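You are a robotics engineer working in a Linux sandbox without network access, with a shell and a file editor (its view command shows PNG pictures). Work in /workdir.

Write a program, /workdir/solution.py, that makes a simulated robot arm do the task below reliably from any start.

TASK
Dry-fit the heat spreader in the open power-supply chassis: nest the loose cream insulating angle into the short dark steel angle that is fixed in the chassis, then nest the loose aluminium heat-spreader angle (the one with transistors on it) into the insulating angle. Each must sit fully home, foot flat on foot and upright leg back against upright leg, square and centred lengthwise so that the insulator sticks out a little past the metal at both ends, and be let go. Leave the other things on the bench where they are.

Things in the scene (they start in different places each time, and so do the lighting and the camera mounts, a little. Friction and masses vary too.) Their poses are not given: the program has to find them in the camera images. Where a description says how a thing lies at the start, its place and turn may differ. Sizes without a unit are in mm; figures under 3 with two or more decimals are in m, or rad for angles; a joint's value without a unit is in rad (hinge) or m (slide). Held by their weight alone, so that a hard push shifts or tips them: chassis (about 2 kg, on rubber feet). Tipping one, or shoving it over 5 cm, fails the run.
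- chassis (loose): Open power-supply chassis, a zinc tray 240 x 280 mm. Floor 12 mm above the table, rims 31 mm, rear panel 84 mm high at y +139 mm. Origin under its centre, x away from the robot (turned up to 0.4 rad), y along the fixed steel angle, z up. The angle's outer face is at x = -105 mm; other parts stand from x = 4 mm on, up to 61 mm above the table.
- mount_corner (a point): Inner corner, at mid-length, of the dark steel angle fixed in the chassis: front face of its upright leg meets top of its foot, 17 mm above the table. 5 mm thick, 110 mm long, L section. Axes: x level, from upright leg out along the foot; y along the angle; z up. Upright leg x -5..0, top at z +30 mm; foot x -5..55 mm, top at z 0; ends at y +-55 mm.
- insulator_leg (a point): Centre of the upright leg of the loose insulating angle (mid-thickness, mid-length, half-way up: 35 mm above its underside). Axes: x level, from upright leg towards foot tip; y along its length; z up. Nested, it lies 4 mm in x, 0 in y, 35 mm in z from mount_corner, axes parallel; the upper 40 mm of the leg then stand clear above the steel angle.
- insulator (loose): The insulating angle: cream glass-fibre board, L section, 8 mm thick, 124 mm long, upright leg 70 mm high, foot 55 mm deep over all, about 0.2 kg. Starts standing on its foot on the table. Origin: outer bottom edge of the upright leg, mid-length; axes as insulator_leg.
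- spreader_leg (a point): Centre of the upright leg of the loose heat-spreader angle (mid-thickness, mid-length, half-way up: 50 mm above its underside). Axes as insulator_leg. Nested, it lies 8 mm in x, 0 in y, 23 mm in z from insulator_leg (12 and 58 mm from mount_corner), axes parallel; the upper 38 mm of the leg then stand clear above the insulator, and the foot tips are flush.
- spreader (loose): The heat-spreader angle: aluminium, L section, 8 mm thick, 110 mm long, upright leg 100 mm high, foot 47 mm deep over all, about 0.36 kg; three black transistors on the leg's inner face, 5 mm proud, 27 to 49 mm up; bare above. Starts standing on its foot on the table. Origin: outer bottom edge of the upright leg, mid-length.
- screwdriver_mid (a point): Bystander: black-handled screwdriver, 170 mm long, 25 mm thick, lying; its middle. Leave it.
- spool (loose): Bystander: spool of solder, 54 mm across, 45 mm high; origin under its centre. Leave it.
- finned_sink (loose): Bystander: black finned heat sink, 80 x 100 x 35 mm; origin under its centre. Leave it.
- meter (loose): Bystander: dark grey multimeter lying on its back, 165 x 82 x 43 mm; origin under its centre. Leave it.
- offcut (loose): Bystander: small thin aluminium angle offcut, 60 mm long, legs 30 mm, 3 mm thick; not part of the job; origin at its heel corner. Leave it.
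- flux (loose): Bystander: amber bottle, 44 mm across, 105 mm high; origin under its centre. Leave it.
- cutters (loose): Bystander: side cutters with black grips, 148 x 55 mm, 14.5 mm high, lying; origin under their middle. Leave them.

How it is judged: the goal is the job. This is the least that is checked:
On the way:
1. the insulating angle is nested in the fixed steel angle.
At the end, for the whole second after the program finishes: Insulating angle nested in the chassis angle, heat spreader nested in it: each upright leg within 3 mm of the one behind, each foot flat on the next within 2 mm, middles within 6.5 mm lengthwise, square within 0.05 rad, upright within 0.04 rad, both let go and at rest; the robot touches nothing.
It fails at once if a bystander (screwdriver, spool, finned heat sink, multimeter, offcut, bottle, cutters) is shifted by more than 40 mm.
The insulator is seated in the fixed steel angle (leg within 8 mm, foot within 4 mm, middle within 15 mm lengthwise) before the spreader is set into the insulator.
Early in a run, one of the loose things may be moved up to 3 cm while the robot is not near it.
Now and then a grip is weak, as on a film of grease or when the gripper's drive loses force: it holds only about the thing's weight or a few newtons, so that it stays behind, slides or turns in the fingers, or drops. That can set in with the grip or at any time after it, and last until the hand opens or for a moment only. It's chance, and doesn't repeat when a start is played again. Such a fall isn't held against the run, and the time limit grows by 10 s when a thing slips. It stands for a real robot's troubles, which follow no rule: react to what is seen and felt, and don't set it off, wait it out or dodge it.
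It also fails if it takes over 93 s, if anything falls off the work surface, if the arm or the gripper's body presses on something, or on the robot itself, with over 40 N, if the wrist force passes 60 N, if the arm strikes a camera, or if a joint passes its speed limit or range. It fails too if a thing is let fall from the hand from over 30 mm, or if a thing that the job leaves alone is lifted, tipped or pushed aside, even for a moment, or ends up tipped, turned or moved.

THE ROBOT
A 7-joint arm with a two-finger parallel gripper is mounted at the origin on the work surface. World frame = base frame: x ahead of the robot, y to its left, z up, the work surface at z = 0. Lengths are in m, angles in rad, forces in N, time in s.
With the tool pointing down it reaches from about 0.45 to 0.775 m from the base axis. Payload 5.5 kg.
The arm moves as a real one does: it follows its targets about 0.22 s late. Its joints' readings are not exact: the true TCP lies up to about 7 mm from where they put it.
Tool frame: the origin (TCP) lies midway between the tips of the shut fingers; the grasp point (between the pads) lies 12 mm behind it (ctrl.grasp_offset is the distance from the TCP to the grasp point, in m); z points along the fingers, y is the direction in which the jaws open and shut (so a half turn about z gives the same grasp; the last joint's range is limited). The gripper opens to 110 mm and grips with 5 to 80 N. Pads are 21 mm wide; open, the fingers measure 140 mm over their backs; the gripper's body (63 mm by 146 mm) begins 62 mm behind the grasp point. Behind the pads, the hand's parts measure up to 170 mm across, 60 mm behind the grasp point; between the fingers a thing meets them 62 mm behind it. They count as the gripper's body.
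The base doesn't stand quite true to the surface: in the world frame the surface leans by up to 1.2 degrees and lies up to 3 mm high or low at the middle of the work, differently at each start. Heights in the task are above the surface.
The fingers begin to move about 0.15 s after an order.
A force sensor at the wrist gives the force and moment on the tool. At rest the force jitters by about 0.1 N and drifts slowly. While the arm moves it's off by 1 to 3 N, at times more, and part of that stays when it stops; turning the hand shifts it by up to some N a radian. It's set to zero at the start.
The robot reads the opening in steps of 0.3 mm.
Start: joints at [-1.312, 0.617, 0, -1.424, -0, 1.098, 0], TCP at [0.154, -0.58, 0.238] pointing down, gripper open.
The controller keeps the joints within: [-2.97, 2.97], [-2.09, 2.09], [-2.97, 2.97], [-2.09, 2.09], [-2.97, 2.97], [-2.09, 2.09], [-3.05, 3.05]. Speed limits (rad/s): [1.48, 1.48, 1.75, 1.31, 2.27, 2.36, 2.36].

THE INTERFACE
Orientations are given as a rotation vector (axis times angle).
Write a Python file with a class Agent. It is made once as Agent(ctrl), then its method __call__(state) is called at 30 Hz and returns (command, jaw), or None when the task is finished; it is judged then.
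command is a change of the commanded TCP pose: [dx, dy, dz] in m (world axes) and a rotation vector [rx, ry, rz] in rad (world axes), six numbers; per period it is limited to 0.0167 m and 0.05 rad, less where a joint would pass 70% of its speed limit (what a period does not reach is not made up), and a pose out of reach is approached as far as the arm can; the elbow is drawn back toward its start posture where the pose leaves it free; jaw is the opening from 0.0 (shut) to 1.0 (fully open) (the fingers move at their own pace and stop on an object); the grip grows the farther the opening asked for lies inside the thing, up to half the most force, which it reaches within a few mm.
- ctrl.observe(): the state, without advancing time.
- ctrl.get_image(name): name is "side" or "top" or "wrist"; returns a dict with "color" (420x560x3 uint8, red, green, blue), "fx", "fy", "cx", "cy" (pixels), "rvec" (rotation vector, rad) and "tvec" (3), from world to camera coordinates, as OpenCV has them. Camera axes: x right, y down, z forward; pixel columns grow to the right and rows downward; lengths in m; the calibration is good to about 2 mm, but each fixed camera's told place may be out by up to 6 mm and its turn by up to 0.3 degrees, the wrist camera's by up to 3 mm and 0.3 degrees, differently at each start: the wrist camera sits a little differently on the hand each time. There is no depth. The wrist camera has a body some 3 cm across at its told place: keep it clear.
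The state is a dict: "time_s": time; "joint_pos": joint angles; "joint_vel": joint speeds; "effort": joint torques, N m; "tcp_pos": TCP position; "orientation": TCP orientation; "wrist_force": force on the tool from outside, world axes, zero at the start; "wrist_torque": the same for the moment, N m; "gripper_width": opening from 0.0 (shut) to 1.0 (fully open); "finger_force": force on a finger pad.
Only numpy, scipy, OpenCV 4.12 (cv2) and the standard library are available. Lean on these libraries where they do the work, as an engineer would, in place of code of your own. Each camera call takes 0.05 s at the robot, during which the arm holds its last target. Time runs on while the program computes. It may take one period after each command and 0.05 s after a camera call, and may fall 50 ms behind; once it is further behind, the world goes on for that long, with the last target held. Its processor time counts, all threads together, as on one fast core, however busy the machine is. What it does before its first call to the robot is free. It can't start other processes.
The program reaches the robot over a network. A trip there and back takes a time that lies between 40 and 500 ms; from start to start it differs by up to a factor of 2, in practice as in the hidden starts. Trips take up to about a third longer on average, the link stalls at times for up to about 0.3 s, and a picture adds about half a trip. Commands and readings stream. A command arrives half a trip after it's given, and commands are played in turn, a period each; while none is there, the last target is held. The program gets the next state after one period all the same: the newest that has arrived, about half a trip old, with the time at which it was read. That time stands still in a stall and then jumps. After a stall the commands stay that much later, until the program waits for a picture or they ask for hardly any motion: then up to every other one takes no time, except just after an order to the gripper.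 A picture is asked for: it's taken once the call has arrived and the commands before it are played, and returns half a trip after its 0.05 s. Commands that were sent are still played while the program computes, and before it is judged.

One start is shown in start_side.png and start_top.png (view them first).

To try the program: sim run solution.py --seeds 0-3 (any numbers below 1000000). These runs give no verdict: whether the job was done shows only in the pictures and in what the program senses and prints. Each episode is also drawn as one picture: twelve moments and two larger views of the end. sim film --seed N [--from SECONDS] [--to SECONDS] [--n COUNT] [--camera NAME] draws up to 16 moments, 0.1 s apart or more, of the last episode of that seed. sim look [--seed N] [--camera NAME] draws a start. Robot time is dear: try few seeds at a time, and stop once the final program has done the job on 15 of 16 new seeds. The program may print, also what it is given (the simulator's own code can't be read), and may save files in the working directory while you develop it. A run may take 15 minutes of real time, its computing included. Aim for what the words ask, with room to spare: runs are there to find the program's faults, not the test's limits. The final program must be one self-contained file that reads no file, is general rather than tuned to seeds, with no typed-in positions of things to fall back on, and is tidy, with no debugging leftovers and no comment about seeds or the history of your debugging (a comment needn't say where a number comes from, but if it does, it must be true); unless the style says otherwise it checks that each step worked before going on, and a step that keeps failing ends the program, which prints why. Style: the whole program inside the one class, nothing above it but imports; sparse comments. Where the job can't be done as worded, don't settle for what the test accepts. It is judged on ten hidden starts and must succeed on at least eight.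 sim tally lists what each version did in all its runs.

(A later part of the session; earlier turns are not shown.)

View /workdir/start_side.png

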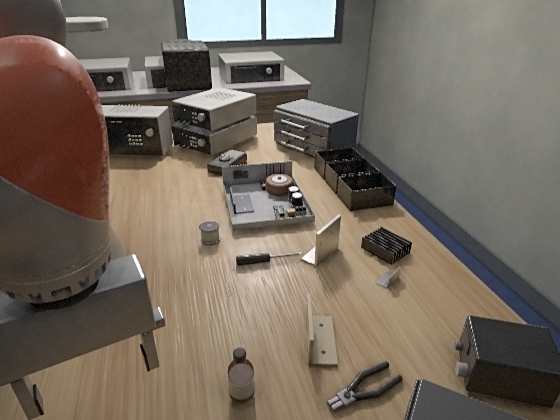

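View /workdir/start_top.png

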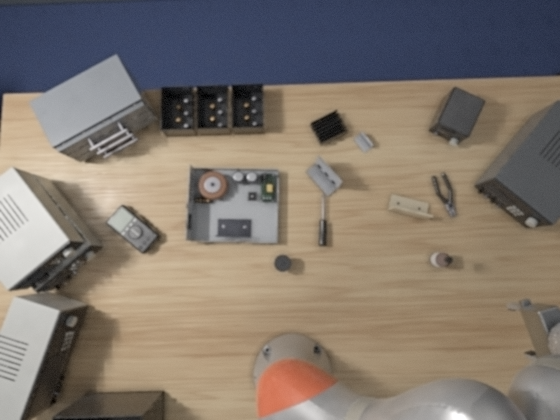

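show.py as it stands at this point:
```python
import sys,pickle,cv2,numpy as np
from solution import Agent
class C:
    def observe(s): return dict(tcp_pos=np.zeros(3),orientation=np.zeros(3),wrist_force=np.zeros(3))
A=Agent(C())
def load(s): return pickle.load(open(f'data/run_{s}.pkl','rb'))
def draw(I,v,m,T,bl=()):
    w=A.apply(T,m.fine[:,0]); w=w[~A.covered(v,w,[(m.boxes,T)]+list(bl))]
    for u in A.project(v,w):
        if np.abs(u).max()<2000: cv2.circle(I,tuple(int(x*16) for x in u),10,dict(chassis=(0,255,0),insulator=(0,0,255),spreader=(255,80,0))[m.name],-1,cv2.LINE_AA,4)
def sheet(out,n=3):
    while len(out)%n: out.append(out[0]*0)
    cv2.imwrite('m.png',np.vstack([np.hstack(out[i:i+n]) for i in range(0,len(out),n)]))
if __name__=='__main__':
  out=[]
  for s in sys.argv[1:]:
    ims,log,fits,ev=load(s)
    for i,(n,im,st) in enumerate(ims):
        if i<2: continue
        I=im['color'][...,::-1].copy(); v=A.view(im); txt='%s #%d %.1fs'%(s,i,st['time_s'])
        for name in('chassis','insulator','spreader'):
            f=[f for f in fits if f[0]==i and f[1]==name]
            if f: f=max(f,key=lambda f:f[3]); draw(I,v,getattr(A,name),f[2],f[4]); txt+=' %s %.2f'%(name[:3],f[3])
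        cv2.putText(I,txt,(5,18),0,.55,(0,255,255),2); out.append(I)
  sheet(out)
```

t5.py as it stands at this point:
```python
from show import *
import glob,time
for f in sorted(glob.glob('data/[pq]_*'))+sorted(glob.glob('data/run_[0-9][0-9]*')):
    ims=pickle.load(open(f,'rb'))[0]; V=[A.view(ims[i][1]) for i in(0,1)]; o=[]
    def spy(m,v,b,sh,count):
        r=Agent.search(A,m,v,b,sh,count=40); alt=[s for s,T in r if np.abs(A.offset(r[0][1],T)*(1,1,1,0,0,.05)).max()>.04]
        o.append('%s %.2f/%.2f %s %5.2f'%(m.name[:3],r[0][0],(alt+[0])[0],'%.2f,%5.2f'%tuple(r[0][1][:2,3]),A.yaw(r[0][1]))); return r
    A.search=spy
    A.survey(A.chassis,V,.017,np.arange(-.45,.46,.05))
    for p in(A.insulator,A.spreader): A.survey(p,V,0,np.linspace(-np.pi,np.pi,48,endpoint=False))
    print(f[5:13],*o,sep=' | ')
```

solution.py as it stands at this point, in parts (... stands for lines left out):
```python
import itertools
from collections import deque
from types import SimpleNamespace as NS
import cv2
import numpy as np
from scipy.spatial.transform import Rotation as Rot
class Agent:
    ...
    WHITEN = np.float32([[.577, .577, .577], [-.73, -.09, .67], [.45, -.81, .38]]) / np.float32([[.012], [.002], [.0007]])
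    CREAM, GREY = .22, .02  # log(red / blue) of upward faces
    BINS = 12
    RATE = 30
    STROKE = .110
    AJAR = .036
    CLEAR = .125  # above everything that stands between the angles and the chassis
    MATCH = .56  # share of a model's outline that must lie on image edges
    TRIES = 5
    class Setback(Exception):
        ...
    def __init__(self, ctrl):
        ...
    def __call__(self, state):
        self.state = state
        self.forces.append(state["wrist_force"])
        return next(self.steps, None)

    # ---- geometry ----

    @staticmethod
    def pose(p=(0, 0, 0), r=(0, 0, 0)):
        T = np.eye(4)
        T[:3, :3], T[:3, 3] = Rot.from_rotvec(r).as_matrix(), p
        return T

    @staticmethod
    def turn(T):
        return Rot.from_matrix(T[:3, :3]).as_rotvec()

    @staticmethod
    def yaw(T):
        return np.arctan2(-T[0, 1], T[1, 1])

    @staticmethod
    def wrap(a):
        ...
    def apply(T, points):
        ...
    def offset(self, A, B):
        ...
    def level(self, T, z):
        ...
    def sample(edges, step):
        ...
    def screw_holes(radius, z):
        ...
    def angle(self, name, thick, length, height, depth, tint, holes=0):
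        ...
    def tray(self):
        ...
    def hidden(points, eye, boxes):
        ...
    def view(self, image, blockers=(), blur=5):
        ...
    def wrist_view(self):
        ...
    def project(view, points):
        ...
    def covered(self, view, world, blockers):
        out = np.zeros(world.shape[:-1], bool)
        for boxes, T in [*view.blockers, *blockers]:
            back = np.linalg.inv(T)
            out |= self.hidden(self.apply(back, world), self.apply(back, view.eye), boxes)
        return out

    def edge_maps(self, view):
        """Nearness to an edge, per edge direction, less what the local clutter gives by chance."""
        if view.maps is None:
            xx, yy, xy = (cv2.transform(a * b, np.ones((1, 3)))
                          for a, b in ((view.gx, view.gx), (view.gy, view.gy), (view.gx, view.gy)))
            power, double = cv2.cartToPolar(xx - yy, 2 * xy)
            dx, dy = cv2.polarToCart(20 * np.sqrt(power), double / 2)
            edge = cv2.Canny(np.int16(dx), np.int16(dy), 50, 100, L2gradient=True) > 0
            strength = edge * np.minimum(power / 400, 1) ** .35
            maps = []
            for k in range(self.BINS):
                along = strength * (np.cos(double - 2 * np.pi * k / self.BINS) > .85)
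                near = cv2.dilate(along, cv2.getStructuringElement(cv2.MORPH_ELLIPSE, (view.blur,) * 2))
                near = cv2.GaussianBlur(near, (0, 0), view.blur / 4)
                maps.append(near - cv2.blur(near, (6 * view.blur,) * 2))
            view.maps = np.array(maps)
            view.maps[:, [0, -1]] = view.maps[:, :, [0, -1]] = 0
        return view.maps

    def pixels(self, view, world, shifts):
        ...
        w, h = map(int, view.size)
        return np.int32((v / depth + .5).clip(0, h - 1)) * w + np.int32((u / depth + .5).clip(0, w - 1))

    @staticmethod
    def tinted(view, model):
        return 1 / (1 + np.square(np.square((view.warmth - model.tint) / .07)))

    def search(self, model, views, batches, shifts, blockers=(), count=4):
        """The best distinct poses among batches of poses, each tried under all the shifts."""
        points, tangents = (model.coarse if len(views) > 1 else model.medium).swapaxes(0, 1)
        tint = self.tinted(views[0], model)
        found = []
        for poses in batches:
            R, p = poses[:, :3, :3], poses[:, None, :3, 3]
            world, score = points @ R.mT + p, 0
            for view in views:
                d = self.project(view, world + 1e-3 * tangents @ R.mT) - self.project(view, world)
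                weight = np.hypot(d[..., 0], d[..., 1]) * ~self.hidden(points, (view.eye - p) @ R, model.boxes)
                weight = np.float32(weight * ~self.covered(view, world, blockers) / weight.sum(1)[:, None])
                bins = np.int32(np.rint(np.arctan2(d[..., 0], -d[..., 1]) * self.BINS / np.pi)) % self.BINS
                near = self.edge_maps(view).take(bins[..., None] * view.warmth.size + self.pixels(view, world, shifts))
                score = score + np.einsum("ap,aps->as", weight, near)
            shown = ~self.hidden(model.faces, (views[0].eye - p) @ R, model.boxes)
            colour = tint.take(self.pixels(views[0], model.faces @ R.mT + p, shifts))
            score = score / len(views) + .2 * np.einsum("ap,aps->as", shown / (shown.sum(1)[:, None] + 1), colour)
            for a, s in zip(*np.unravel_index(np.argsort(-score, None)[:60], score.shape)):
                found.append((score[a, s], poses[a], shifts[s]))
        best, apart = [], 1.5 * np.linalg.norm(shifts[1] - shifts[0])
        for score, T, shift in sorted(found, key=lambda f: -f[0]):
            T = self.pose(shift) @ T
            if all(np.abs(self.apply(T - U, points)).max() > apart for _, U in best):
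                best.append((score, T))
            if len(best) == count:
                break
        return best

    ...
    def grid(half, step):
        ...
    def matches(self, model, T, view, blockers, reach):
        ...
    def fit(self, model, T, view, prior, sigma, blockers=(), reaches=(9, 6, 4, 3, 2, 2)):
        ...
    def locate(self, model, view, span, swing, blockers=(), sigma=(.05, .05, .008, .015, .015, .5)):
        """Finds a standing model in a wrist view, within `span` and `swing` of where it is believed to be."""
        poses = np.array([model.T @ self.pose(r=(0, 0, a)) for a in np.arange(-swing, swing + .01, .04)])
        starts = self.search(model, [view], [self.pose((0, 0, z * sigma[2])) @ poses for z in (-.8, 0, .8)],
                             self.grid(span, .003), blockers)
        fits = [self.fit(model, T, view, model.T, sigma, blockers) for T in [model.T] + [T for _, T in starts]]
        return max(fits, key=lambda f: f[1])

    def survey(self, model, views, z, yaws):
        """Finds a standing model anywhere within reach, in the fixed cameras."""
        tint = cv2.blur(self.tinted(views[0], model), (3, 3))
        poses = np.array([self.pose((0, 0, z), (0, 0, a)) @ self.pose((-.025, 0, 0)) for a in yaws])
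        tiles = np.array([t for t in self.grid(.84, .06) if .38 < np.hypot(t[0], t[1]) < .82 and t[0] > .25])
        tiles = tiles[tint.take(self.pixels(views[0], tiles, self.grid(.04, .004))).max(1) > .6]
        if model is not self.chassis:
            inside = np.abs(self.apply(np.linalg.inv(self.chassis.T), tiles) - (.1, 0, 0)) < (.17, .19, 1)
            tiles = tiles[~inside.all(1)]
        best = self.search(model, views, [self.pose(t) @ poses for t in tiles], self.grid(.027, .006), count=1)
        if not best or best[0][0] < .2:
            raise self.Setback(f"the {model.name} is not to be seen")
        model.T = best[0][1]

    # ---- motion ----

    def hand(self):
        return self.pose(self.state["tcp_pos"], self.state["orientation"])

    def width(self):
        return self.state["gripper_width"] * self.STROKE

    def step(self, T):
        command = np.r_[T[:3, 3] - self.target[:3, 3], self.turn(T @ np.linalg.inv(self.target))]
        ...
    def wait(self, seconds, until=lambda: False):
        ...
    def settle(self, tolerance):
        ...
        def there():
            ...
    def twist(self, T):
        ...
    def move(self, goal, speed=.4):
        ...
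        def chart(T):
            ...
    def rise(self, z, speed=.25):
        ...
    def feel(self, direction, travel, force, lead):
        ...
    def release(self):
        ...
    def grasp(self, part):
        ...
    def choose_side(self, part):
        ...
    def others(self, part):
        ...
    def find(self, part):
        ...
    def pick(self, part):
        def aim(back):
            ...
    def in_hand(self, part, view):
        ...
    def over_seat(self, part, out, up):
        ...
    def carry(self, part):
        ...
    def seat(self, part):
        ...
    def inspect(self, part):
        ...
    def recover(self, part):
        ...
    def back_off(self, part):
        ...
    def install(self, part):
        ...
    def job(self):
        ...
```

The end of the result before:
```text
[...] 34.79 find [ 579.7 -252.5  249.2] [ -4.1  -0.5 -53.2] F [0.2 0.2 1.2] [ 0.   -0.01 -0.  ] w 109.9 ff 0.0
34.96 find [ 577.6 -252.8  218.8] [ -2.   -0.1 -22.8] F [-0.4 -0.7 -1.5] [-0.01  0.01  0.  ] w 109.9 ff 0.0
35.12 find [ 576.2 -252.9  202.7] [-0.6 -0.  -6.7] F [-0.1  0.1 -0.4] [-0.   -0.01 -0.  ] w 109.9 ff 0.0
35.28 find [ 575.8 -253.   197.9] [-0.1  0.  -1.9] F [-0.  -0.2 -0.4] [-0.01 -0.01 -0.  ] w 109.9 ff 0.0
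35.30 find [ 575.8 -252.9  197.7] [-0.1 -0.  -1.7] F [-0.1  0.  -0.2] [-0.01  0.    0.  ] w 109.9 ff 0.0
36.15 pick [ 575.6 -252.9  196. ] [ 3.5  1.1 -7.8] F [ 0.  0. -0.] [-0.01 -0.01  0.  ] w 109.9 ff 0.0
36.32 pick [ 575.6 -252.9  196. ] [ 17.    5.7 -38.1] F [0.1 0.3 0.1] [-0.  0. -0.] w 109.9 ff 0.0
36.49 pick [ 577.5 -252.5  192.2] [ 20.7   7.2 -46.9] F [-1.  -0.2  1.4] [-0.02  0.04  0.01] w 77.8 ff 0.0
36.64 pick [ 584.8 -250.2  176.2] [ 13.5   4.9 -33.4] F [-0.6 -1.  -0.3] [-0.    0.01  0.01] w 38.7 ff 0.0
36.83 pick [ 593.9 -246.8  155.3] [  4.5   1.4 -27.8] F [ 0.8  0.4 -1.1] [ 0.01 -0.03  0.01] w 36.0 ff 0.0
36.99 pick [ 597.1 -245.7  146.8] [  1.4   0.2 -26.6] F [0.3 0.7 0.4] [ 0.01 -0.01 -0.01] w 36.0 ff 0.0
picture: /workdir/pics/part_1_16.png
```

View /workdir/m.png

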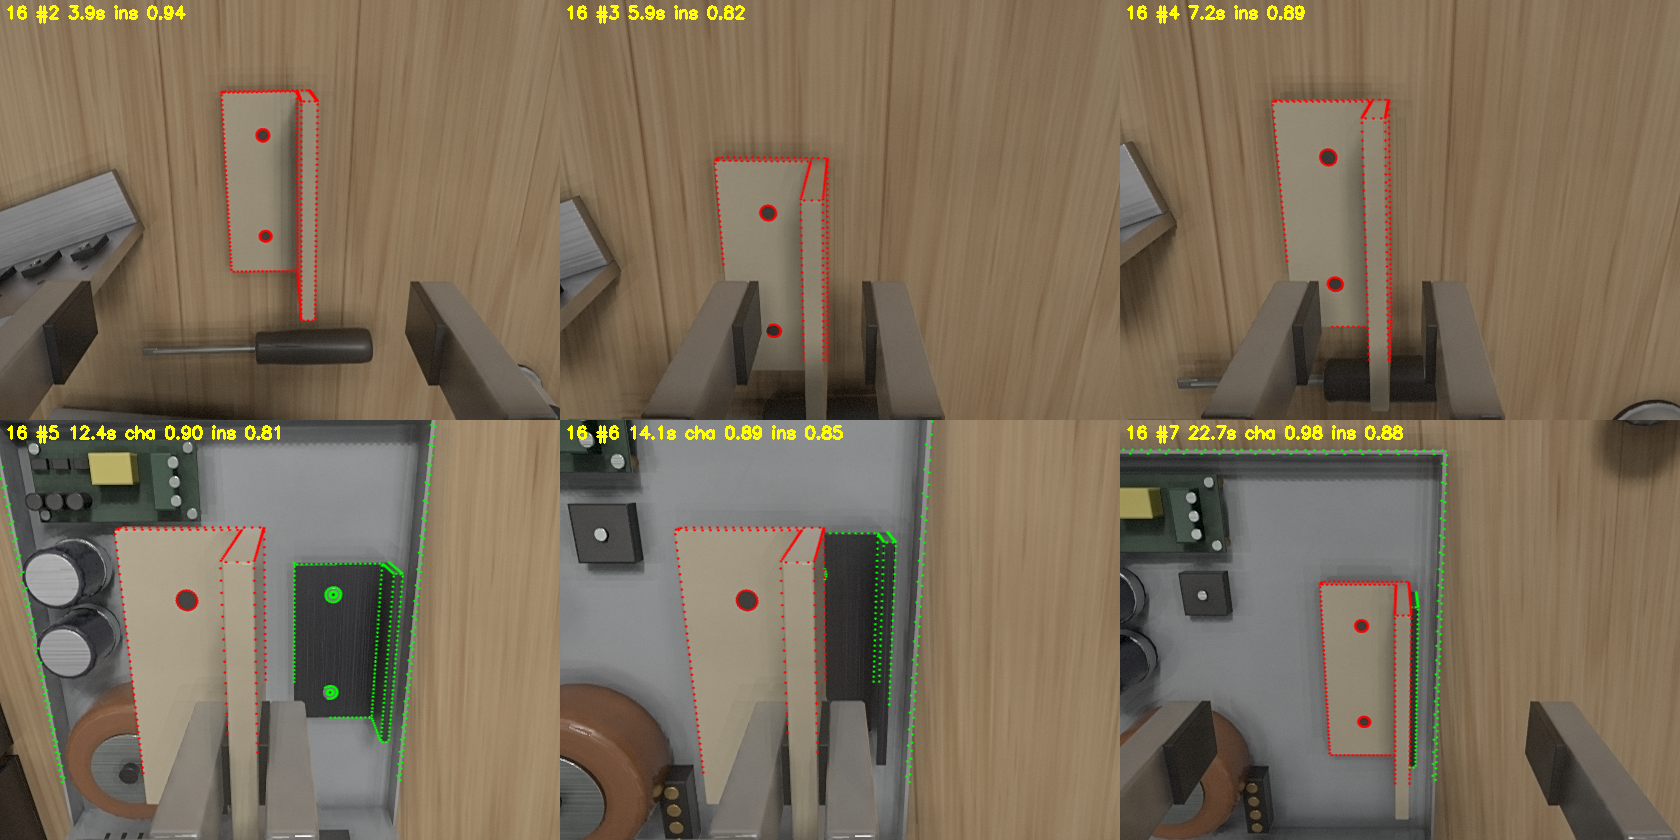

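```bash
cd /workdir; python3 - <<'E'
s=open('solution.py').read()
a=s.index("    def survey("); b=s.index("    # ---- motion")
s=s[:a]+'''    def survey(self, model, views, z, yaws):
        """Finds a standing model anywhere within reach, in the top and side views."""
        top = views[0]
        tiles = np.array([t for t in self.grid(.84, .06) if .38 < np.hypot(t[0], t[1]) < .82 and t[0] > .2])
        around = self.pixels(top, tiles, self.grid(.04, .004))
        wood = np.median(top.warmth.take(around))
        things = np.uint8(np.abs(cv2.medianBlur(top.warmth, 3) - wood) > .11)
        wanted = things.take(around).any(1)
        if model is not self.chassis:
            # A loose angle is slim and has bare bench around it, unlike the chassis and the instruments.
            clutter = np.abs(top.warmth - wood) > .18
            wanted &= clutter.take(self.pixels(top, tiles, self.grid(.09, .01))).mean(1) < .36
        poses = np.array([self.pose((0, 0, z), (0, 0, a)) @ self.pose((-.025, 0, 0)) for a in yaws])
        best = self.search(model, views, [self.pose(t) @ poses for t in tiles[wanted]], self.grid(.027, .006), count=1)
        if not best or best[0][0] < .35:
            raise self.Setback(f"the {model.name} is not to be seen standing on the bench")
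        model.T = best[0][1]

'''+s[b:]
open('solution.py','w').write(s)
t=open('t5.py').read()
t=t.replace("alt=[s for s,T in r if np.abs(A.offset(r[0][1],T)*(1,1,1,0,0,.05)).max()>.04]","al=[(s,T) for s,T in r if np.abs(A.offset(r[0][1],T)*(1,1,1,0,0,.05)).max()>.04]; alt=[s for s,T in al]; cl=(np.abs(v[0].warmth-.37)>.18).take(A.pixels(v[0],r[0][1][None,:3,3],A.grid(.09,.01))).mean()").replace("A.yaw(r[0][1])));","A.yaw(r[0][1]))+(' n%d cl%.2f alt %.2f,%.2f'%(len(b),cl,*al[0][1][:2,3]) if m.name!='chassis' and al else ''));")
open('t5.py','w').write(t)
E
OPENBLAS_NUM_THREADS=1 python3 t5.py; python3 -c "
from show import *
o=[]
for s in(16,17,20): o+= [load(s)[0][i][1]['color'][...,::-1] for i in(0,1)]
sheet(o,2)"
```

View /workdir/m.png

```text
p_39484. | cha 0.59/0.36 0.39, 0.17  0.35 | ins 0.49/0.40 0.50,-0.29 -0.00 n74 cl0.04 alt 0.45,0.66 | spr 0.57/0.44 0.41,-0.30 -2.62 n74 cl0.14 alt 0.38,0.65
p_5837.p | cha 0.66/0.35 0.48, 0.31 -0.35 | ins 0.63/0.40 0.54,-0.13 -0.26 n72 cl0.01 alt 0.60,-0.14 | spr 0.56/0.37 0.37,-0.30 -0.92 n72 cl0.12 alt 0.46,0.46
q_21582. | cha 0.58/0.00 0.49, 0.17 -0.25 | ins 0.63/0.44 0.50,-0.29  0.26 n70 cl0.09 alt 0.56,-0.28 | spr 0.65/0.35 0.38,-0.31  2.36 n70 cl0.22 alt 0.36,0.48
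q_24811. | cha 0.58/0.37 0.48, 0.30 -0.20 | ins 0.61/0.42 0.33,-0.27 -0.26 n73 cl0.07 alt 0.39,-0.29 | spr 0.62/0.42 0.61,-0.30  3.01 n73 cl0.23 alt 0.37,0.65
q_26506. | cha 0.66/0.31 0.52, 0.22 -0.35 | ins 0.57/0.38 0.58,-0.19 -0.26 n71 cl0.01 alt 0.64,-0.21 | spr 0.51/0.40 0.40,-0.28 -1.05 n71 cl0.08 alt 0.40,0.53
q_26835. | cha 0.59/0.00 0.44, 0.20  0.05 | ins 0.58/0.38 0.58,-0.31 -0.26 n74 cl0.20 alt 0.78,0.13 | spr 0.68/0.43 0.51,-0.34  2.36 n74 cl0.25 alt 0.50,-0.33
q_3232.p | cha 0.60/0.32 0.45, 0.14 -0.30 | ins 0.64/0.43 0.50,-0.27  0.26 n83 cl0.15 alt 0.78,0.13 | spr 0.65/0.42 0.40,-0.30  0.13 n83 cl0.16 alt 0.37,0.65
q_35519. | cha 0.62/0.00 0.44, 0.19  0.20 | ins 0.61/0.44 0.47,-0.26  0.26 n77 cl0.00 alt 0.53,-0.25 | spr 0.55/0.41 0.66,-0.26  1.57 n77 cl0.21 alt 0.37,0.66
q_3886.p | cha 0.66/0.34 0.48, 0.12 -0.10 | ins 0.57/0.44 0.45,-0.25 -0.13 n74 cl0.00 alt 0.78,0.13 | spr 0.59/0.46 0.60,-0.36  1.31 n74 cl0.22 alt 0.48,0.22
q_7496.p | cha 0.64/0.29 0.47, 0.10  0.20 | ins 0.53/0.41 0.57,-0.21 -0.13 n76 cl0.02 alt 0.77,0.12 | spr 0.70/0.37 0.37,-0.26  1.96 n76 cl0.24 alt 0.37,-0.25
run_11.p | cha 0.64/0.34 0.47, 0.26 -0.35 | ins 0.52/0.43 0.54,-0.22 -0.26 n68 cl0.00 alt 0.64,-0.24 | spr 0.46/0.45 0.65,-0.25 -0.39 n68 cl0.06 alt 0.44,0.43
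run_12.p | cha 0.63/0.39 0.43, 0.21 -0.25 | ins 0.56/0.46 0.68,-0.15 -0.26 n80 cl0.09 alt 0.77,0.14 | spr 0.70/0.45 0.42,-0.25  0.79 n80 cl0.22 alt 0.42,0.28
run_13.p | cha 0.67/0.37 0.44, 0.24 -0.20 | ins 0.52/0.43 0.66,-0.11 -0.39 n79 cl0.02 alt 0.78,0.14 | spr 0.72/0.39 0.41,-0.24  2.09 n79 cl0.23 alt 0.40,-0.23
run_14.p | cha 0.59/0.00 0.48, 0.08  0.30 | ins 0.64/0.45 0.45,-0.26  0.13 n75 cl0.07 alt 0.51,-0.26 | spr 0.76/0.40 0.59,-0.27  0.92 n75 cl0.24 alt 0.60,-0.27
run_15.p | cha 0.62/0.33 0.47, 0.26 -0.35 | ins 0.54/0.46 0.46,-0.19 -0.13 n71 cl0.11 alt 0.77,0.13 | spr 0.58/0.47 0.61,-0.27 -0.92 n71 cl0.11 alt 0.37,0.66
run_16.p | cha 0.66/0.32 0.49, 0.11 -0.10 | ins 0.56/0.34 0.51,-0.23 -0.00 n59 cl0.13 alt 0.56,-0.23 | spr 0.48/0.44 0.67,-0.18 -1.18 n59 cl0.11 alt 0.52,0.48
run_17.p | cha 0.73/0.37 0.44, 0.11 -0.10 | ins 0.55/0.39 0.31,-0.37  0.13 n69 cl0.08 alt 0.77,0.13 | spr 0.51/0.50 0.41, 0.03 -0.13 n69 cl0.41 alt 0.64,-0.22
run_18.p | cha 0.65/0.32 0.42, 0.11  0.10 | ins 0.68/0.41 0.34,-0.26  0.13 n79 cl0.02 alt 0.41,-0.25 | spr 0.65/0.42 0.64,-0.25 -2.62 n79 cl0.28 alt 0.58,0.23
run_19.p | cha 0.69/0.36 0.47, 0.19 -0.35 | ins 0.62/0.44 0.48,-0.24 -0.00 n72 cl0.12 alt 0.78,0.14 | spr 0.62/0.46 0.60,-0.33  0.26 n72 cl0.21 alt 0.37,0.65
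run_20.p | cha 0.66/0.35 0.41, 0.13  0.05 | ins 0.51/0.45 0.39,-0.43  0.39 n67 cl0.01 alt 0.77,0.13 | spr 0.62/0.46 0.61,-0.25 -2.88 n67 cl0.19 alt 0.49,0.49
```

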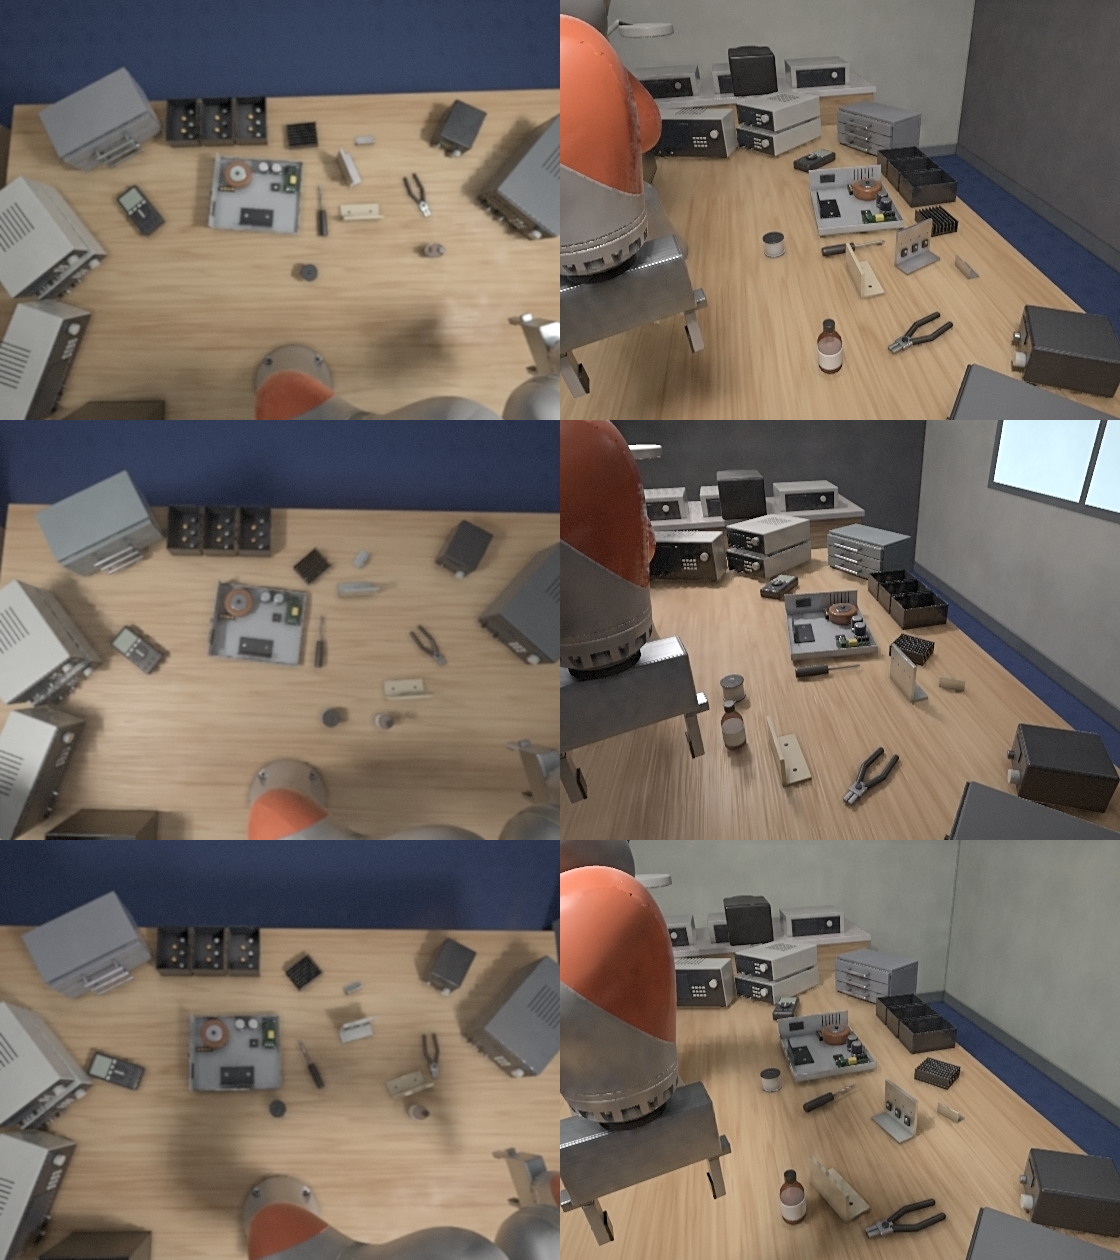

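```bash
cd /workdir; python3 - <<'E'
s=open('solution.py').read()
a=s.index("    def survey("); b=s.index("    # ---- motion")
s=s[:a]+'''    def survey(self, model, views):
        """Likely poses of a standing model anywhere within reach, best first, from the top and side views."""
        top = views[0]
        tiles = np.array([t for t in self.grid(.84, .06) if .38 < np.hypot(t[0], t[1]) < .82 and t[0] > .2])
        around = self.pixels(top, tiles, self.grid(.036, .004))
        contrast = np.abs(cv2.medianBlur(top.warmth, 3) - np.median(top.warmth.take(around)))
        bulky = cv2.morphologyEx(np.uint8(contrast > .17), cv2.MORPH_CLOSE, self.disc(3))
        bulky = cv2.dilate(cv2.erode(bulky, self.disc(33)), self.disc(41)) > 0
        if model is self.chassis:
            room, z, yaws = bulky, .017, np.arange(-.45, .46, .05)
        else:
            room, z, yaws = ~bulky, 0, np.linspace(-np.pi, np.pi, 48, endpoint=False)
        tiles = tiles[(room & (contrast > .1)).take(around).any(1)]
        poses = np.array([self.pose((0, 0, z), (0, 0, a)) @ self.pose((-.025, 0, 0)) for a in yaws])
        ranked = []
        for score, T in self.search(model, views, [self.pose(t) @ poses for t in tiles], self.grid(.027, .006), count=16, apart=.03):
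            if room.take(self.pixels(top, self.apply(T, model.faces), np.zeros((1, 3)))).mean() > .7:
                match = [self.fit(model, T, view, T, (.008, .008, .004, .01, .01, .08), reaches=(3, 3, 2))[1] for view in views]
                ranked.append((score + .5 * np.mean(match), T))
        return [T for _, T in sorted(ranked, key=lambda r: -r[0])]

'''+s[b:]
s=s.replace("blockers=(), count=4):","blockers=(), count=4, apart=.0045):").replace("best, apart = [], 1.5 * np.linalg.norm(shifts[1] - shifts[0])","best = []")
s=s.replace("cv2.getStructuringElement(cv2.MORPH_ELLIPSE, (view.blur,) * 2)","self.disc(view.blur)")
s=s.replace("    def edge_maps(","""    @staticmethod
    def disc(size):
        return cv2.getStructuringElement(cv2.MORPH_ELLIPSE, (size, size))

    def edge_maps(""")
open('solution.py','w').write(s)
E
cat > t5.py <<'E'
import glob,time,pickle,numpy as np
exec(open('solution.py').read().replace("return [T for _, T in sorted(ranked","return [(_,T) for _, T in sorted(ranked"))
from show import C
A=Agent(C())
for f in sorted(glob.glob('data/[pq]_*'))+sorted(glob.glob('data/run_[0-9][0-9]*')):
    ims=pickle.load(open(f,'rb'))[0]; V=[A.view(ims[i][1]) for i in(0,1)]; o=[]; t=time.process_time()
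    for m in(A.chassis,A.insulator,A.spreader):
        r=A.survey(m,V); al=[(s,T) for s,T in r if np.abs(A.offset(r[0][1],T)*(1,1,1,0,0,.1)).max()>.04]+[(0,np.eye(4))]
        o.append('%s %.2f/%.2f %s %5.2f alt %.2f,%5.2f'%(m.name[:3],r[0][0],al[0][0],'%.2f,%5.2f'%tuple(r[0][1][:2,3]),A.yaw(r[0][1]),*al[0][1][:2,3]))
    print(f[5:13],*o,round(time.process_time()-t,1),sep=' | ')
E
OPENBLAS_NUM_THREADS=1 python3 t5.py
```

```text
p_39484. | cha 0.92/0.51 0.39, 0.17  0.35 alt 0.38, 0.21 | ins 0.83/0.56 0.50,-0.29 -0.00 alt 0.39, 0.39 | spr 0.90/0.57 0.41,-0.30 -2.62 alt 0.35, 0.44 | 1.9
p_5837.p | cha 1.06/0.46 0.48, 0.31 -0.35 alt 0.54, 0.29 | ins 1.06/0.68 0.54,-0.13 -0.26 alt 0.60,-0.14 | spr 0.94/0.63 0.37,-0.30 -0.92 alt 0.67, 0.37 | 1.7
q_21582. | cha 0.94/0.43 0.49, 0.17 -0.25 alt 0.54, 0.15 | ins 1.00/0.69 0.50,-0.29  0.26 alt 0.56,-0.28 | spr 1.04/0.59 0.38,-0.31  2.36 alt 0.68, 0.23 | 1.8
q_24811. | cha 0.94/0.55 0.48, 0.30 -0.20 alt 0.49, 0.36 | ins 1.02/0.64 0.33,-0.27 -0.26 alt 0.39,-0.29 | spr 0.92/0.66 0.61,-0.30  3.01 alt 0.37, 0.65 | 1.6
q_26506. | cha 1.00/0.47 0.52, 0.22 -0.35 alt 0.57, 0.20 | ins 0.94/0.60 0.58,-0.19 -0.26 alt 0.64,-0.21 | spr 0.80/0.62 0.40,-0.28 -1.05 alt 0.46, 0.63 | 1.5
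q_26835. | cha 0.91/0.40 0.44, 0.20  0.05 alt 0.43, 0.24 | ins 0.95/0.65 0.58,-0.31 -0.26 alt 0.78, 0.13 | spr 1.07/0.73 0.51,-0.34  2.36 alt 0.50,-0.33 | 1.7
q_3232.p | cha 0.98/0.46 0.45, 0.14 -0.30 alt 0.50, 0.12 | ins 1.06/0.65 0.50,-0.27  0.26 alt 0.78, 0.13 | spr 1.02/0.63 0.40,-0.30  0.13 alt 0.45,-0.29 | 1.6
q_35519. | cha 0.99/0.40 0.44, 0.19  0.20 alt 0.50, 0.20 | ins 0.92/0.67 0.47,-0.26  0.26 alt 0.53,-0.25 | spr 0.87/0.58 0.66,-0.26  1.57 alt 0.37, 0.66 | 1.6
q_3886.p | cha 1.07/0.46 0.48, 0.12 -0.10 alt 0.48, 0.07 | ins 0.97/0.71 0.45,-0.25 -0.13 alt 0.51,-0.26 | spr 0.97/0.59 0.60,-0.36  1.31 alt 0.65, 0.21 | 1.4
q_7496.p | cha 1.00/0.42 0.47, 0.10  0.20 alt 0.35, 0.72 | ins 0.86/0.64 0.57,-0.21 -0.13 alt 0.77, 0.12 | spr 1.09/0.63 0.37,-0.26  1.96 alt 0.37,-0.25 | 1.7
run_11.p | cha 0.98/0.51 0.47, 0.26 -0.35 alt 0.49, 0.31 | ins 0.89/0.63 0.54,-0.22 -0.26 alt 0.77, 0.13 | spr 0.73/0.64 0.65,-0.25 -0.39 alt 0.44, 0.43 | 1.5
run_12.p | cha 1.00/0.55 0.43, 0.21 -0.25 alt 0.43, 0.25 | ins 0.85/0.71 0.68,-0.15 -0.26 alt 0.77, 0.14 | spr 1.07/0.66 0.42,-0.25  0.79 alt 0.61, 0.27 | 1.5
run_13.p | cha 1.06/0.50 0.44, 0.24 -0.20 alt 0.45, 0.29 | ins 0.87/0.64 0.66,-0.11 -0.39 alt 0.78, 0.24 | spr 1.10/0.63 0.41,-0.24  2.09 alt 0.40,-0.23 | 1.5
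run_14.p | cha 0.95/0.42 0.48, 0.08  0.30 alt 0.47, 0.12 | ins 1.07/0.69 0.45,-0.26  0.13 alt 0.51,-0.26 | spr 1.13/0.66 0.59,-0.27  0.92 alt 0.60,-0.27 | 1.6
run_15.p | cha 0.97/0.51 0.47, 0.26 -0.35 alt 0.48, 0.31 | ins 0.92/0.71 0.46,-0.19 -0.13 alt 0.53,-0.19 | spr 0.85/0.73 0.61,-0.27 -0.92 alt 0.38, 0.65 | 1.4
run_16.p | cha 1.05/0.54 0.49, 0.11 -0.10 alt 0.50, 0.16 | ins 0.97/0.63 0.51,-0.23 -0.00 alt 0.77, 0.13 | spr 0.74/0.73 0.37, 0.64  0.65 alt 0.67,-0.18 | 1.4
run_17.p | cha 1.10/0.54 0.44, 0.11 -0.10 alt 0.44, 0.16 | ins 0.97/0.64 0.31,-0.37  0.13 alt 0.38,-0.37 | spr 0.84/0.67 0.64,-0.22  0.13 alt 0.37, 0.65 | 1.3
run_18.p | cha 1.01/0.48 0.42, 0.11  0.10 alt 0.41, 0.15 | ins 1.10/0.70 0.34,-0.26  0.13 alt 0.41,-0.25 | spr 1.04/0.67 0.64,-0.25 -2.62 alt 0.64,-0.26 | 1.6
run_19.p | cha 1.07/0.48 0.47, 0.19 -0.35 alt 0.48, 0.22 | ins 1.02/0.68 0.48,-0.24 -0.00 alt 0.78, 0.14 | spr 0.85/0.66 0.60,-0.33  0.26 alt 0.66, 0.23 | 1.5
run_20.p | cha 1.01/0.52 0.41, 0.13  0.05 alt 0.41, 0.18 | ins 0.88/0.70 0.39,-0.43  0.39 alt 0.77, 0.13 | spr 0.98/0.66 0.61,-0.25 -2.88 alt 0.49, 0.49 | 1.5
```

```bash
cd /workdir; python3 - <<'E'
s=open('solution.py').read()
s=s.replace("""            if room.take(self.pixels(top, self.apply(T, model.faces), np.zeros((1, 3)))).mean() > .7:
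""","""            space = room.take(self.pixels(top, self.apply(T, model.coarse[:, 0].mean(0)), self.grid(.08, .01))).mean()
            if space > .7:
""").replace("ranked.append((score + .5 * np.mean(match), T))","ranked.append((score + .5 * np.mean(match) + space, T))")
open('solution.py','w').write(s)
E
OPENBLAS_NUM_THREADS=1 python3 t5.py; python3 -c "
from show import *
o=[]
for s in(16,17,15,11):
    im=load(s)[0][0][1]; top=A.view(im); c=np.abs(cv2.medianBlur(top.warmth,3)-.37); b=cv2.morphologyEx(np.uint8(c>.17),cv2.MORPH_CLOSE,A.disc(3)); B=cv2.dilate(cv2.erode(b,A.disc(33)),A.disc(41))
    o.append(np.dstack([b*200,im['color'][...,1],B*200]))
sheet(o,2)"
```

View /workdir/m.png

```text
p_39484. | cha 1.88/1.42 0.39, 0.17  0.35 alt 0.38, 0.21 | ins 1.83/1.53 0.50,-0.29 -0.00 alt 0.77, 0.22 | spr 1.90/1.57 0.41,-0.30 -2.62 alt 0.35, 0.44 | 1.9
p_5837.p | cha 2.03/1.43 0.48, 0.31 -0.35 alt 0.45, 0.24 | ins 2.06/1.68 0.54,-0.13 -0.26 alt 0.60,-0.14 | spr 1.94/1.50 0.37,-0.30 -0.92 alt 0.43, 0.51 | 1.6
q_21582. | cha 1.93/1.35 0.49, 0.17 -0.25 alt 0.35, 0.74 | ins 2.00/1.69 0.50,-0.29  0.26 alt 0.56,-0.28 | spr 2.04/1.41 0.38,-0.31  2.36 alt 0.68, 0.23 | 1.8
q_24811. | cha 1.92/1.46 0.48, 0.30 -0.20 alt 0.47, 0.24 | ins 2.02/1.64 0.33,-0.27 -0.26 alt 0.39,-0.29 | spr 1.92/1.63 0.61,-0.30  3.01 alt 0.59, 0.55 | 1.6
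q_26506. | cha 1.99/1.37 0.52, 0.22 -0.35 alt 0.35, 0.73 | ins 1.94/1.60 0.58,-0.19 -0.26 alt 0.64,-0.21 | spr 1.80/1.56 0.40,-0.28 -1.05 alt 0.40, 0.53 | 1.5
q_26835. | cha 1.89/1.34 0.44, 0.20  0.05 alt 0.35, 0.71 | ins 1.95/1.65 0.58,-0.31 -0.26 alt 0.78, 0.13 | spr 2.07/1.73 0.51,-0.34  2.36 alt 0.50,-0.33 | 1.7
q_3232.p | cha 1.96/1.33 0.45, 0.14 -0.30 alt 0.50, 0.12 | ins 2.06/1.63 0.50,-0.27  0.26 alt 0.78, 0.13 | spr 2.02/1.63 0.40,-0.30  0.13 alt 0.45,-0.29 | 1.6
q_35519. | cha 1.94/1.36 0.44, 0.19  0.20 alt 0.45, 0.13 | ins 1.92/1.67 0.47,-0.26  0.26 alt 0.53,-0.25 | spr 1.87/1.52 0.66,-0.26  1.57 alt 0.55, 0.56 | 1.6
q_3886.p | cha 2.05/1.46 0.48, 0.12 -0.10 alt 0.48, 0.07 | ins 1.97/1.71 0.45,-0.25 -0.13 alt 0.51,-0.26 | spr 1.97/1.43 0.60,-0.36  1.31 alt 0.65, 0.21 | 1.5
q_7496.p | cha 1.94/1.39 0.47, 0.10  0.20 alt 0.35, 0.72 | ins 1.86/1.61 0.57,-0.21 -0.13 alt 0.77, 0.12 | spr 2.09/1.63 0.37,-0.26  1.96 alt 0.37,-0.25 | 1.6
run_11.p | cha 1.95/1.44 0.47, 0.26 -0.35 alt 0.49, 0.31 | ins 1.89/1.62 0.54,-0.22 -0.26 alt 0.64,-0.24 | spr 1.73/1.59 0.65,-0.25 -0.39 alt 0.44, 0.43 | 1.5
run_12.p | cha 1.97/1.49 0.43, 0.21 -0.25 alt 0.43, 0.25 | ins 1.85/1.71 0.68,-0.15 -0.26 alt 0.77, 0.14 | spr 2.07/1.45 0.42,-0.25  0.79 alt 0.61, 0.27 | 1.6
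run_13.p | cha 2.04/1.49 0.44, 0.24 -0.20 alt 0.43, 0.19 | ins 1.87/1.63 0.66,-0.11 -0.39 alt 0.78, 0.14 | spr 2.10/1.63 0.41,-0.24  2.09 alt 0.40,-0.23 | 1.6
run_14.p | cha 1.91/1.33 0.48, 0.08  0.30 alt 0.47, 0.12 | ins 2.07/1.69 0.45,-0.26  0.13 alt 0.51,-0.26 | spr 2.13/1.66 0.59,-0.27  0.92 alt 0.60,-0.27 | 1.7
run_15.p | cha 1.94/1.43 0.47, 0.26 -0.35 alt 0.48, 0.31 | ins 1.92/1.71 0.46,-0.19 -0.13 alt 0.53,-0.19 | spr 1.85/1.45 0.61,-0.27 -0.92 alt 0.38, 0.65 | 1.5
run_16.p | cha 2.03/1.47 0.49, 0.11 -0.10 alt 0.50, 0.16 | ins 1.97/1.52 0.51,-0.23 -0.00 alt 0.56,-0.23 | spr 1.73/1.60 0.67,-0.18 -1.18 alt 0.52, 0.48 | 1.5
run_17.p | cha 2.07/1.48 0.44, 0.11 -0.10 alt 0.44, 0.16 | ins 1.97/1.64 0.31,-0.37  0.13 alt 0.38,-0.37 | spr 1.84/1.59 0.64,-0.22  0.13 alt 0.48, 0.46 | 1.6
run_18.p | cha 1.98/1.41 0.42, 0.11  0.10 alt 0.41, 0.15 | ins 2.10/1.70 0.34,-0.26  0.13 alt 0.41,-0.25 | spr 2.04/1.67 0.64,-0.25 -2.62 alt 0.64,-0.26 | 1.8
run_19.p | cha 2.05/1.43 0.47, 0.19 -0.35 alt 0.48, 0.22 | ins 2.02/1.63 0.48,-0.24 -0.00 alt 0.54,-0.25 | spr 1.85/1.46 0.60,-0.33  0.26 alt 0.66, 0.23 | 1.9
run_20.p | cha 1.98/1.45 0.41, 0.13  0.05 alt 0.41, 0.18 | ins 1.88/1.70 0.39,-0.43  0.39 alt 0.77, 0.13 | spr 1.98/1.66 0.61,-0.25 -2.88 alt 0.49, 0.49 | 1.8
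```

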